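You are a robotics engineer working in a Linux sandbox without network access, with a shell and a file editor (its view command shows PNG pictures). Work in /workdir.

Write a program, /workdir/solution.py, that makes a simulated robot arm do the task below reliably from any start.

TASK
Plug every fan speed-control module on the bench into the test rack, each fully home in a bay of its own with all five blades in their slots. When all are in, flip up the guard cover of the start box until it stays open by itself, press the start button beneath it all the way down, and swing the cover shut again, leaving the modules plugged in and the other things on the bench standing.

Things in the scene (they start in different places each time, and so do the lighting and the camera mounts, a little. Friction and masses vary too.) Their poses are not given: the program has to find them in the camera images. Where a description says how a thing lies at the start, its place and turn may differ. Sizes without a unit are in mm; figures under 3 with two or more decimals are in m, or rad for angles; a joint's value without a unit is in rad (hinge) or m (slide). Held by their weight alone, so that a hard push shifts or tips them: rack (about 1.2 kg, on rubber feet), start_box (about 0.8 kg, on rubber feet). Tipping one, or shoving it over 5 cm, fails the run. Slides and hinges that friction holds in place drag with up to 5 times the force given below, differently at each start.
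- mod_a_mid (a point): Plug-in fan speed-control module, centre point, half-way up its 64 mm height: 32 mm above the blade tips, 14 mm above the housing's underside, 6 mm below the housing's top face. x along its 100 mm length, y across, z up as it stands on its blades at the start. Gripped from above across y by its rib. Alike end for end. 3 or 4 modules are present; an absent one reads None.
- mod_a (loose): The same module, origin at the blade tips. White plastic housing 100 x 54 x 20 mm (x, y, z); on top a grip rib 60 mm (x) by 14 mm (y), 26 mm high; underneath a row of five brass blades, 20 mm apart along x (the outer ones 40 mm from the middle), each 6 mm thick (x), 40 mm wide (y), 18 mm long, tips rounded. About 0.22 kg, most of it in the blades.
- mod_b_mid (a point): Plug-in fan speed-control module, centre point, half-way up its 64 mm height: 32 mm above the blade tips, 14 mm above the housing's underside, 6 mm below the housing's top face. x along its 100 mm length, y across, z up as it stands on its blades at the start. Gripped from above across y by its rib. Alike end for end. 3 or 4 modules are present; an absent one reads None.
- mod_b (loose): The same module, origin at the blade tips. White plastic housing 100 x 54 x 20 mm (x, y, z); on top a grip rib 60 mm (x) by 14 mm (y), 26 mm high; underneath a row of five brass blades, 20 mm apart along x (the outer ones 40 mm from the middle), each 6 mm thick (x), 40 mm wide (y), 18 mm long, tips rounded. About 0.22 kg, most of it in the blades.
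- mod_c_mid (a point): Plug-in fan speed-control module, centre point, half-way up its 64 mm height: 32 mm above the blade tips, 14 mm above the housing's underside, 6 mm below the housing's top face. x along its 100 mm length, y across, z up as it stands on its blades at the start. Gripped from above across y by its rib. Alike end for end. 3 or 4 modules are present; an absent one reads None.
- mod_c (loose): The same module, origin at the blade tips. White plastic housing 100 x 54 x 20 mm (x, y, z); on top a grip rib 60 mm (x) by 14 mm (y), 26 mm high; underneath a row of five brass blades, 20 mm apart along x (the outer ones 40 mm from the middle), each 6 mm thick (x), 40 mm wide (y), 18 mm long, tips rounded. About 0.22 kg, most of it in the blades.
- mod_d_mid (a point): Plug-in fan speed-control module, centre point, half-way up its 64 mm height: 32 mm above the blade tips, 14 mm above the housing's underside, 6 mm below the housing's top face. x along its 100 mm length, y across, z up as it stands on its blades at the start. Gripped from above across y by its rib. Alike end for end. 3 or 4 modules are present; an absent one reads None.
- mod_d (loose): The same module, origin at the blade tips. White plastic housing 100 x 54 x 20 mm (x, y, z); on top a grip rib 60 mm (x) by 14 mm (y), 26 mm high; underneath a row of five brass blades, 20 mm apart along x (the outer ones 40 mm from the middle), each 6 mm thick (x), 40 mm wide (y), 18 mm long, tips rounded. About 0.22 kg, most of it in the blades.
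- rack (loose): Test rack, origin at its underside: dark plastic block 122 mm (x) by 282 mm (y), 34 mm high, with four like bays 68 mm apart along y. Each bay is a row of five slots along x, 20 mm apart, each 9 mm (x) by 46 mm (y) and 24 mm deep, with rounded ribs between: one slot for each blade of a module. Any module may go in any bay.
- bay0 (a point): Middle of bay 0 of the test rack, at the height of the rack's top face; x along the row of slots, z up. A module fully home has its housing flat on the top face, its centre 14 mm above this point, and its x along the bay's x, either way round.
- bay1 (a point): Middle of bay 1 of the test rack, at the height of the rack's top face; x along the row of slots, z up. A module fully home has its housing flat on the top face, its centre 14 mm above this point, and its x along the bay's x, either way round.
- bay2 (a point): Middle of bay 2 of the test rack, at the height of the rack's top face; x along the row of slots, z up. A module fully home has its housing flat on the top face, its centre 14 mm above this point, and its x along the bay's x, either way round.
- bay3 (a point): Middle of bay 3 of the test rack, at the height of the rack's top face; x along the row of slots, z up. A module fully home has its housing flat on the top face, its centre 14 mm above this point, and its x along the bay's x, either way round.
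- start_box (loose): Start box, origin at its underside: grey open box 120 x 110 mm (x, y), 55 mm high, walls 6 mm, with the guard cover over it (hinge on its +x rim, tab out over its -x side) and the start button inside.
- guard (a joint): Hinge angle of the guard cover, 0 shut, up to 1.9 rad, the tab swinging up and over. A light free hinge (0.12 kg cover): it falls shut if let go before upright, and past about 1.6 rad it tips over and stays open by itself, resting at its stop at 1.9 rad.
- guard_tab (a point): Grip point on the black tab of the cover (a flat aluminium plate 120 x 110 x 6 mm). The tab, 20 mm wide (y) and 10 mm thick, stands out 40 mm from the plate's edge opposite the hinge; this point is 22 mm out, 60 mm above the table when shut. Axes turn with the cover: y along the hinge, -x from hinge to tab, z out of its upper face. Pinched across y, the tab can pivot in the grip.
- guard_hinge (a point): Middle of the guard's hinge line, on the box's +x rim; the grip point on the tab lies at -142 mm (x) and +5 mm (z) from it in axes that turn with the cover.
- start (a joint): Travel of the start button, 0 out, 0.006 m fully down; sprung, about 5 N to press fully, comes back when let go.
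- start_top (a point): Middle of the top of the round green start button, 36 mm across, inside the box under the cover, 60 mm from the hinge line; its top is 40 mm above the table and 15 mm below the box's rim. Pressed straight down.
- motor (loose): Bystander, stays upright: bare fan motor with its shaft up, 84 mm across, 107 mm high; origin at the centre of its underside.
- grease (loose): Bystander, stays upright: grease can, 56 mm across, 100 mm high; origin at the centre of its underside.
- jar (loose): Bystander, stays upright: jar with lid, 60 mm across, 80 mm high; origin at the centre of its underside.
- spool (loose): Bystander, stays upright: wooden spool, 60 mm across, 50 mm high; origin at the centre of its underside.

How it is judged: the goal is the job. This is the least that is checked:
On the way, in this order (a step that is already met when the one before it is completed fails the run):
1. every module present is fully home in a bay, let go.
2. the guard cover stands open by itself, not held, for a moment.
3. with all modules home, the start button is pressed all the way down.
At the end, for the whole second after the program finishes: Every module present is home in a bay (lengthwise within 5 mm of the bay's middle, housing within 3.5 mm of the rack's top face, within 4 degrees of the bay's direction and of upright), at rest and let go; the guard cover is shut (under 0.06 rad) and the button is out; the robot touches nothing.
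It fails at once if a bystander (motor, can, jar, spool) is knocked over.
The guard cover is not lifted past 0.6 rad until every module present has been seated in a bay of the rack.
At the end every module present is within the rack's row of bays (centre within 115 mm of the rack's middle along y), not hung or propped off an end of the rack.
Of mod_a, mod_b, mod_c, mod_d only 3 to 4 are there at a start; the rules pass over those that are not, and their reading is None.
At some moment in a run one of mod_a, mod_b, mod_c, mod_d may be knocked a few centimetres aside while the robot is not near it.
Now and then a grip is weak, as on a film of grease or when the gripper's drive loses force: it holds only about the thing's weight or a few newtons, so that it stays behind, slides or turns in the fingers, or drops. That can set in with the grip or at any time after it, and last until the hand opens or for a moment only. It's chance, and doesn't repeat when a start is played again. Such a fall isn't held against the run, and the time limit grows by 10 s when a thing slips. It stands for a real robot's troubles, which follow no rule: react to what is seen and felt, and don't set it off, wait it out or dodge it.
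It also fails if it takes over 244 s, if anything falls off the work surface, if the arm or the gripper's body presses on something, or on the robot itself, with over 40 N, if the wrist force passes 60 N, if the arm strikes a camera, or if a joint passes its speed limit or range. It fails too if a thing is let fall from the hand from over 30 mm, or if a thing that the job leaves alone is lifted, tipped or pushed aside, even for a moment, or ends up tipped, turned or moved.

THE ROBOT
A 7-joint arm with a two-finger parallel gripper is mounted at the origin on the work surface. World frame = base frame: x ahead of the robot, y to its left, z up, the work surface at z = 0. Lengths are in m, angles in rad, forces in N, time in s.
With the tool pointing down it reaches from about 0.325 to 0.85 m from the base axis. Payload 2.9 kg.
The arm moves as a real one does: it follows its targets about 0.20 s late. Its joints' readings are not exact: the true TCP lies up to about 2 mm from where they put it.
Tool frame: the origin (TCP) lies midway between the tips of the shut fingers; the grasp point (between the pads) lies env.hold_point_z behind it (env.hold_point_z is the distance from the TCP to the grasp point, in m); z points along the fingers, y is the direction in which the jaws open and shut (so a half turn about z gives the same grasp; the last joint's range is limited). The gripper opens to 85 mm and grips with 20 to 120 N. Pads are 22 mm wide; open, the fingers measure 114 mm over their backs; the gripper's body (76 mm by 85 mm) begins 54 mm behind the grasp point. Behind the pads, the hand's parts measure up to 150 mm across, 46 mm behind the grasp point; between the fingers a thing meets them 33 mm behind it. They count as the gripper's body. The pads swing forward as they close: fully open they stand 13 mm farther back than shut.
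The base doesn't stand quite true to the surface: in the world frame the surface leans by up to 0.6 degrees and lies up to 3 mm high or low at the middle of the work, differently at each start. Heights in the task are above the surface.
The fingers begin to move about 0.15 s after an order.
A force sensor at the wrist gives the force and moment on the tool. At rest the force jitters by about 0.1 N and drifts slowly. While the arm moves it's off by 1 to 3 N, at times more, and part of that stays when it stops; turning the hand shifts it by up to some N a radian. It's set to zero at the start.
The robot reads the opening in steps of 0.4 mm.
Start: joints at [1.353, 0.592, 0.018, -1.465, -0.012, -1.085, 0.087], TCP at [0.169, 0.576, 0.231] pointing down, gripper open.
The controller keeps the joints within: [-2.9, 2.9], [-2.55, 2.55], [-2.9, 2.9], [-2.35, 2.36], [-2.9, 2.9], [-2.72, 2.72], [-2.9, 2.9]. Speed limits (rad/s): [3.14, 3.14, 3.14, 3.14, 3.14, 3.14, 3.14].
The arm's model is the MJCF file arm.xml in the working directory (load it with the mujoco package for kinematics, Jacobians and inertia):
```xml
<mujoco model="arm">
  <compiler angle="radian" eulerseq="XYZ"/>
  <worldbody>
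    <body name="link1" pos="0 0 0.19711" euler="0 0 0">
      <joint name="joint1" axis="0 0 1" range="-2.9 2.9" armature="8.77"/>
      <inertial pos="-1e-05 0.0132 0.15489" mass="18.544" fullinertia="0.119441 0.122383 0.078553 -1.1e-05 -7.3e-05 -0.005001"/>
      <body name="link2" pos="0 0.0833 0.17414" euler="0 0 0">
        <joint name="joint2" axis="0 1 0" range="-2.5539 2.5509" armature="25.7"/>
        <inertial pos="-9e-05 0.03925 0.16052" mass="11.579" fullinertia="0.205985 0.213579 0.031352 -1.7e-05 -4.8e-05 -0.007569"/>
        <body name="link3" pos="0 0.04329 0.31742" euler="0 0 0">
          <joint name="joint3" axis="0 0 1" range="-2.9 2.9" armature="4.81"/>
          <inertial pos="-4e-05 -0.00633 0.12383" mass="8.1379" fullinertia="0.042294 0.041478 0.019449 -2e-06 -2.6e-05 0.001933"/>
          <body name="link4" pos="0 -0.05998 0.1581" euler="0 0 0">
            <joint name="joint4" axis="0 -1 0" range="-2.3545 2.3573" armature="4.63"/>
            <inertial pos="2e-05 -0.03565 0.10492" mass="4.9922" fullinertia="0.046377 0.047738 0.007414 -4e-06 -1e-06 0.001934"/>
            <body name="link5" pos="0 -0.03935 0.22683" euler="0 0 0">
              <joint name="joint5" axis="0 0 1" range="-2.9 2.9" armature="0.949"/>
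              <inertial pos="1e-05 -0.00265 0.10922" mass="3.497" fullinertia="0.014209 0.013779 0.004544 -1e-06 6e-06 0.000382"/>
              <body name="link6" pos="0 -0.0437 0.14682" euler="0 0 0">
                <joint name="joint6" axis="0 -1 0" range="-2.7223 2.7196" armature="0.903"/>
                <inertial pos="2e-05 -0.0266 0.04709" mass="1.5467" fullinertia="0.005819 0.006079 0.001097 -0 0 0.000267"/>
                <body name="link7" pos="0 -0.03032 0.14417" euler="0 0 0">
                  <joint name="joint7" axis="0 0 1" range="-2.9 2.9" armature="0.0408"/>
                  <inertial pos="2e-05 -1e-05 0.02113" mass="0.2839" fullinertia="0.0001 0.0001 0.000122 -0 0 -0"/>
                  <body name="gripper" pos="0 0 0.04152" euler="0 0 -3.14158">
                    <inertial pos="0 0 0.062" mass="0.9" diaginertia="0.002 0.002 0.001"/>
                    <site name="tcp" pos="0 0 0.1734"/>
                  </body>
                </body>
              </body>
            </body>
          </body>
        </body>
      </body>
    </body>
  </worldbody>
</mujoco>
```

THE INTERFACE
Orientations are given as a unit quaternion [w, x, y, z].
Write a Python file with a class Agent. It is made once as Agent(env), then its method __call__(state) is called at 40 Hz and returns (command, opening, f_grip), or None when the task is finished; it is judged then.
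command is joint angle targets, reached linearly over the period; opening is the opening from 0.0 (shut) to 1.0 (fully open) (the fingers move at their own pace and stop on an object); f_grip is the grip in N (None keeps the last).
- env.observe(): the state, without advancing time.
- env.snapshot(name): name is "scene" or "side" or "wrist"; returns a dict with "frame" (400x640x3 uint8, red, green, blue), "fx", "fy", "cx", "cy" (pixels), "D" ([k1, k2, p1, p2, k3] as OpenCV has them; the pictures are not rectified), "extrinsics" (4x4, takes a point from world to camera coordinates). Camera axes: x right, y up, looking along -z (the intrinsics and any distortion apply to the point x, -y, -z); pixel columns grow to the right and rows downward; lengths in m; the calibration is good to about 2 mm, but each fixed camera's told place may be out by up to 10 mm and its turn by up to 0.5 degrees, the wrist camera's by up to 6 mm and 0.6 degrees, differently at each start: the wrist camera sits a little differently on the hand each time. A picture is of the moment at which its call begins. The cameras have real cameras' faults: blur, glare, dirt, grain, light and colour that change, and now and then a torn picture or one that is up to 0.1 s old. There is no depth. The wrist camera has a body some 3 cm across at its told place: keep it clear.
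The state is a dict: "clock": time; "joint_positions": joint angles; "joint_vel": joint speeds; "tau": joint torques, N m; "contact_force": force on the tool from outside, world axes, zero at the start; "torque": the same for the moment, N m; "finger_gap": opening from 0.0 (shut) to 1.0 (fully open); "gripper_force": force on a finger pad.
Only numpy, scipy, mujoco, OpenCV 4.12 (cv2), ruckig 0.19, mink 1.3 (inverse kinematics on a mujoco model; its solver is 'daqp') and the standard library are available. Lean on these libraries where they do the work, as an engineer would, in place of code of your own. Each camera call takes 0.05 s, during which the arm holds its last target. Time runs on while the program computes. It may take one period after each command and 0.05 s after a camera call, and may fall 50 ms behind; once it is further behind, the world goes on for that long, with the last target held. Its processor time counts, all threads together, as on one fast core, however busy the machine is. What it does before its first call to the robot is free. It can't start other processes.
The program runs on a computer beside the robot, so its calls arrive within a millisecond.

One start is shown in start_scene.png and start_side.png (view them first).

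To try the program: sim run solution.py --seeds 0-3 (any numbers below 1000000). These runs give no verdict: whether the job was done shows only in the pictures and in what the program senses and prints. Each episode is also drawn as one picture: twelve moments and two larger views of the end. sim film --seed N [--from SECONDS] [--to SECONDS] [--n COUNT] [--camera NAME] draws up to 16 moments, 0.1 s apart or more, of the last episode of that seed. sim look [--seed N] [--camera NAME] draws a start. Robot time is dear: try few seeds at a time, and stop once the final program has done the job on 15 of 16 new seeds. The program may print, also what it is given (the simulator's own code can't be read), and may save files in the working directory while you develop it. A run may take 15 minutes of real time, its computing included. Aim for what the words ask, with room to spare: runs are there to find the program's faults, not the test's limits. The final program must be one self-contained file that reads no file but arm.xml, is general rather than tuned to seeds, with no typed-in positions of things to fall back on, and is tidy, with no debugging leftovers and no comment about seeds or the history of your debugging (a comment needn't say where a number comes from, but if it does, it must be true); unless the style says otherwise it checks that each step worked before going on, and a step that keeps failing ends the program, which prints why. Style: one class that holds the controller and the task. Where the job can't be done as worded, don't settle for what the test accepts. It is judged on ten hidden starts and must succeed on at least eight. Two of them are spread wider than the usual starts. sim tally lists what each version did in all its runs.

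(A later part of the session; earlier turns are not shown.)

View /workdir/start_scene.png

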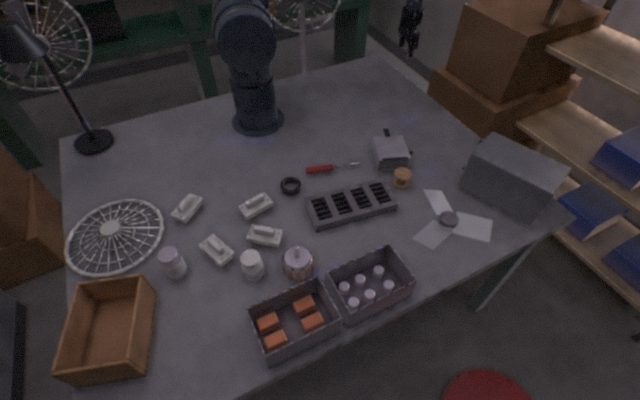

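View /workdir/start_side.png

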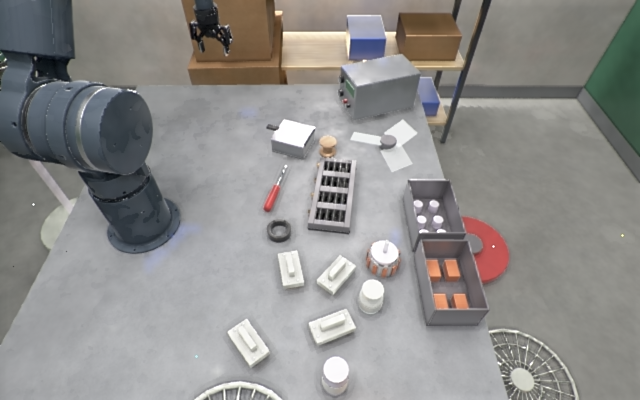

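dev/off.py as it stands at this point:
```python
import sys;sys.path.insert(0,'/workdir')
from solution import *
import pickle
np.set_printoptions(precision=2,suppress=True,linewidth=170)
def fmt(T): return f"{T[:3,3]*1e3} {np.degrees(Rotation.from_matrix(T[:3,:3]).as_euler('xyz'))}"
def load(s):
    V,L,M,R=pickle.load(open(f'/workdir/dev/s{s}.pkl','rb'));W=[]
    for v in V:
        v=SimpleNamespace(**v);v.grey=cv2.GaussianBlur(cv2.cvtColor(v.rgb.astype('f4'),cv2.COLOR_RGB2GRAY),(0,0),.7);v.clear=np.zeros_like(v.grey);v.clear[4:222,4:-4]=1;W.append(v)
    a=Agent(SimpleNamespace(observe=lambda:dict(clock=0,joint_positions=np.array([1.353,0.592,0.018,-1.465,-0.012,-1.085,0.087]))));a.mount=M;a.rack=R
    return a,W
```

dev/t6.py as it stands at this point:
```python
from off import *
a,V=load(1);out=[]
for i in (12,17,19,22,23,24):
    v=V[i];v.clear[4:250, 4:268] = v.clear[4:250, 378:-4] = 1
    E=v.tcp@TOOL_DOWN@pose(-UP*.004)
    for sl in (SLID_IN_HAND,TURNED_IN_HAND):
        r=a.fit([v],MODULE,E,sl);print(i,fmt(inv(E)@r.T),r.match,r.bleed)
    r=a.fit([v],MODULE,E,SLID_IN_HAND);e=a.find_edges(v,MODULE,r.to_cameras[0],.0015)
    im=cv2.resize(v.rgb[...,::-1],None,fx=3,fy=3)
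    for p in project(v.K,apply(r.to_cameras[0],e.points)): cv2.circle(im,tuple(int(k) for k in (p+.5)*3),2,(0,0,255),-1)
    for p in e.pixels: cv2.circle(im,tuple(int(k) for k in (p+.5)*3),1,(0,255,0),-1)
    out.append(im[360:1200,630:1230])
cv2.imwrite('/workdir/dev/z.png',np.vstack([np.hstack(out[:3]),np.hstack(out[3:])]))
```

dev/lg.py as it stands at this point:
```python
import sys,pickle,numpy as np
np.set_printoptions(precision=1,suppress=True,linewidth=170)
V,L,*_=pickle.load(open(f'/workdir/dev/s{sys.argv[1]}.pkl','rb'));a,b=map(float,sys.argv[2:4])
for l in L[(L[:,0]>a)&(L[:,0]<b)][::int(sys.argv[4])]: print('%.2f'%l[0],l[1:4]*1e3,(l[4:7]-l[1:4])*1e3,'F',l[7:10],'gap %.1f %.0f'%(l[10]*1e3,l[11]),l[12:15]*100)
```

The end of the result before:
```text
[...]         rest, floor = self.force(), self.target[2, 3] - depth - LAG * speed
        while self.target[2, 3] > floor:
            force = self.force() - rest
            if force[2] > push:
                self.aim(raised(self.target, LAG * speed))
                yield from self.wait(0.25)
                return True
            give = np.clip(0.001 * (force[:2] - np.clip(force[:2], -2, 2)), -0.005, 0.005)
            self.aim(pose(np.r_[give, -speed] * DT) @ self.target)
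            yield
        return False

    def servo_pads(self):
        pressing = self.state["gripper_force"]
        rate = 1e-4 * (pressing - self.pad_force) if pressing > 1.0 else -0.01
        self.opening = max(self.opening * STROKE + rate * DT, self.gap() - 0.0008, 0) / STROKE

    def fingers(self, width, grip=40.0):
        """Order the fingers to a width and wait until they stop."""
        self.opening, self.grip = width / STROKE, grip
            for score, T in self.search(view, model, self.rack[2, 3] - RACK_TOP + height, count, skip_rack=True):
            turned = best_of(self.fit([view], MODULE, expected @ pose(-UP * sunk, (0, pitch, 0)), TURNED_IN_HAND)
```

```bash
cd /workdir; cat > dev/t6.py <<'E'
from off import *
out=[]
for s,I in ((20,(12,13,14)),(22,(12,13,14))):
  a,V=load(s)
  for i in I:
    v=V[i];v.clear[4:250, 4:268] = v.clear[4:250, 378:-4] = 1
    E=v.tcp@TOOL_DOWN@pose(-UP*.004)
    for sl in (SLID_IN_HAND,TURNED_IN_HAND):
        r=a.fit([v],MODULE,E,sl);print(i,fmt(inv(E)@r.T),r.match,r.bleed)
    r=a.fit([v],MODULE,E,SLID_IN_HAND);e=a.find_edges(v,MODULE,r.to_cameras[0],.0015)
    im=cv2.resize(v.rgb[...,::-1],None,fx=3,fy=3)
    for p in project(v.K,apply(r.to_cameras[0],e.points)): cv2.circle(im,tuple(int(k) for k in (p+.5)*3),2,(0,0,255),-1)
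    out.append(im[300:1000,630:1230])
cv2.imwrite('/workdir/dev/z.png',np.vstack([np.hstack(out[:3]),np.hstack(out[3:])]))
E
python dev/t6.py; python dev/lg.py 20 31 36 6
```

View /workdir/dev/z.png

```text
12 [-0.22 -0.48 -0.15] [-0.    0.1  -0.02] 0.9152542372881356 0.15806483136199892
12 [-0.11 -0.49  0.07] [0.   0.72 0.  ] 0.9322033898305084 0.06774759301998896
13 [-0.2  -0.48 -0.14] [-0.    0.1  -0.03] 0.9152542372881356 0.15850417293359534
13 [-0.1  -0.49  0.07] [-0.    0.71 -0.01] 0.9322033898305084 0.06660080725075669
14 [-0.76  0.17 -4.  ] [-0.    0.01 -0.04] 0.576271186440678 0.06193259546979914
14 [-0.94  0.17 -1.61] [-0.    5.6  -0.08] 0.7288135593220338 0.10078493486508833
12 [-0.61 -0.03  0.15] [0.   0.05 0.04] 0.8448275862068966 0.2584230306330026
12 [-0.79 -0.06  3.07] [-0.    6.71 -0.03] 0.7719298245614035 0.20750694067681458
13 [-0.55 -0.01  0.37] [0.   0.04 0.02] 0.8620689655172413 0.26529591203995995
13 [-0.78 -0.01  3.23] [-0.    6.72 -0.03] 0.7543859649122807 0.1998693239411294
14 [-1.22  0.7  -3.84] [0.   0.01 0.08] 0.5254237288135594 0.11540189417202205
14 [-1.75  0.68 -1.3 ] [0.   5.7  0.01] 0.6842105263157895 0.0624073365339454
31.02 [647.  -80.8  48.1] [ 1.5 -0.2  4.3] F [ 3.2 -2.6 -2.8] gap 12.7 68 [-3.2 -5.7  9.4]
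31.18 [647.3 -80.9  50.9] [ 1.1 -0.2  1.5] F [ 2.9 -2.6 -2.9] gap 12.7 68 [-4.1 -4.1  8.5]
31.48 [646.9 -80.8  51.4] [ 1.5 -0.2  1.1] F [ 3.  -2.7 -2.9] gap 12.7 68 [-3.5 -5.   7.3]
31.62 [647.  -80.8  51.6] [ 1.5 -0.2  6.1] F [ 3.1 -2.7 -2.9] gap 12.7 68 [-3.  -4.9  8.2]
31.77 [645.6 -80.7  53.9] [ 2.9 -0.3 23.5] F [ 3.  -2.3 -3.9] gap 12.7 68 [-3.4 -3.9  8.8]
31.93 [646.8 -81.1  68.9] [ 1.7  0.  31. ] F [ 2.5 -2.1 -3.7] gap 12.7 68 [-3.9 -3.2  6.9]
32.08 [649.1 -81.6  92.4] [-0.6  0.6 30. ] F [ 3.  -1.5 -3.9] gap 12.7 68 [-2.9 -5.   8.6]
32.23 [649.1 -82.  114.8] [-0.6  0.9 30.1] F [ 3.3 -3.7 -3.4] gap 12.7 68 [-3.1 -3.8  9.7]
32.38 [648.6 -81.5 136.3] [-0.2  0.4 28.3] F [ 2.8 -2.9 -3.5] gap 12.7 68 [-1.9 -1.3  8.6]
32.52 [649.  -81.6 157.2] [-0.6  0.5 12.8] F [ 2.9 -2.9 -1.4] gap 12.7 68 [-4.6 -3.6  9.2]
32.67 [649.4 -81.4 168.2] [-0.9  0.3  1.8] F [ 2.9 -2.1 -1.9] gap 12.7 68 [-2.6 -4.1  7.8]
32.83 [648.  -81.1 168.7] [0.5 0.1 1.3] F [ 2.7 -2.4 -3.2] gap 12.7 68 [-2.8 -1.2  7.4]
33.22 [648.1 -81.1 169.2] [0.3 0.1 0.4] F [ 3.  -2.5 -2.9] gap 12.7 68 [-3.4 -3.4  8.1]
33.37 [648.1 -81.2 169.2] [  0.3   0.  -10.2] F [ 3.1 -2.5 -3. ] gap 12.7 68 [-3.  -2.5  8.2]
33.52 [649.1 -81.2 169.2] [ -0.6  -0.1 -38. ] F [ 0.8 -2.5 -3.4] gap 12.7 68 [-1.7 21.3  9.4]
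33.67 [655.  -81.2 152.5] [ -6.4  -0.3 -51.1] F [ 3.1 -3.4 -1.3] gap 12.7 68 [-2.  -8.9  7.9]
33.82 [651.5 -80.5 119.7] [ -3.   -1.  -32.4] F [ 3.1 -3.5 -2.3] gap 12.7 68 [-3.5 -2.5  9.3]
33.97 [650.1 -80.2  97.3] [ -1.6  -1.3 -11. ] F [ 3.4 -3.2 -3.9] gap 12.7 68 [-4.4 -3.2  8.3]
34.12 [649.2 -80.5  89.3] [-0.6 -1.1 -3. ] F [ 3.2 -2.7 -3.4] gap 12.7 68 [-5.  -1.3  9.7]
34.27 [649.8 -81.2  88.6] [-1.2 -0.4 -4.2] F [ 3.1 -2.6 -2.7] gap 12.7 68 [-3.7 -3.6  8.3]
34.42 [649.6 -81.5  86.8] [-1.  -0.1 -9.7] F [ 2.6 -2.8 -2.5] gap 12.7 68 [-3.8 -1.6  8. ]
34.57 [649.1 -81.5  80.3] [ -0.4  -0.1 -10.7] F [ 3.1 -2.4 -2.7] gap 12.7 68 [-2.  -1.4  8.5]
34.72 [648.6 -81.4  72.1] [  0.2  -0.2 -10.1] F [ 2.9 -2.7 -2.6] gap 12.7 68 [-2.6 -2.7  8.7]
34.87 [648.7 -81.6  64.8] [  0.1  -0.1 -10.2] F [ 2.8 -3.2 -2.6] gap 12.7 68 [-3.5 -3.3  8.8]
35.02 [648.9 -81.6  57.5] [  0.   -0.1 -10. ] F [ 3.3 -2.7 -2.6] gap 12.7 68 [-2.7 -2.9  8.3]
35.17 [648.8 -81.6  50.2] [ 0.1 -0.1 -4. ] F [ 3.1 -3.2 -2.7] gap 12.7 68 [-4.  -2.8  7.3]
35.32 [648.5 -81.5  46.5] [ 0.4 -0.2 -0.2] F [ 2.9 -2.7 -2.9] gap 12.7 68 [-3.2 -0.7  9.4]
35.47 [649.1 -81.6  46.5] [-0.2 -0.1 -0.3] F [ 3.2 -2.6 -2.7] gap 12.7 68 [-3.8 -3.5  8.2]
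35.62 [649.1 -81.6  46.5] [-0.2 -0.1 -0.2] F [ 3.1 -2.5 -2.8] gap 12.7 68 [-2.3 -2.5  8.4]
35.77 [649.2 -81.6  46.6] [-0.3  0.  -0.3] F [ 3.3 -2.7 -0.1] gap 18.6 0 [-4.9 -2.9 10.8]
35.92 [649.  -82.6  46.7] [-0.1  0.9 -0.5] F [ 3.1 -2.9 -0. ] gap 39.5 0 [-4.1 -2.3  9. ]
```

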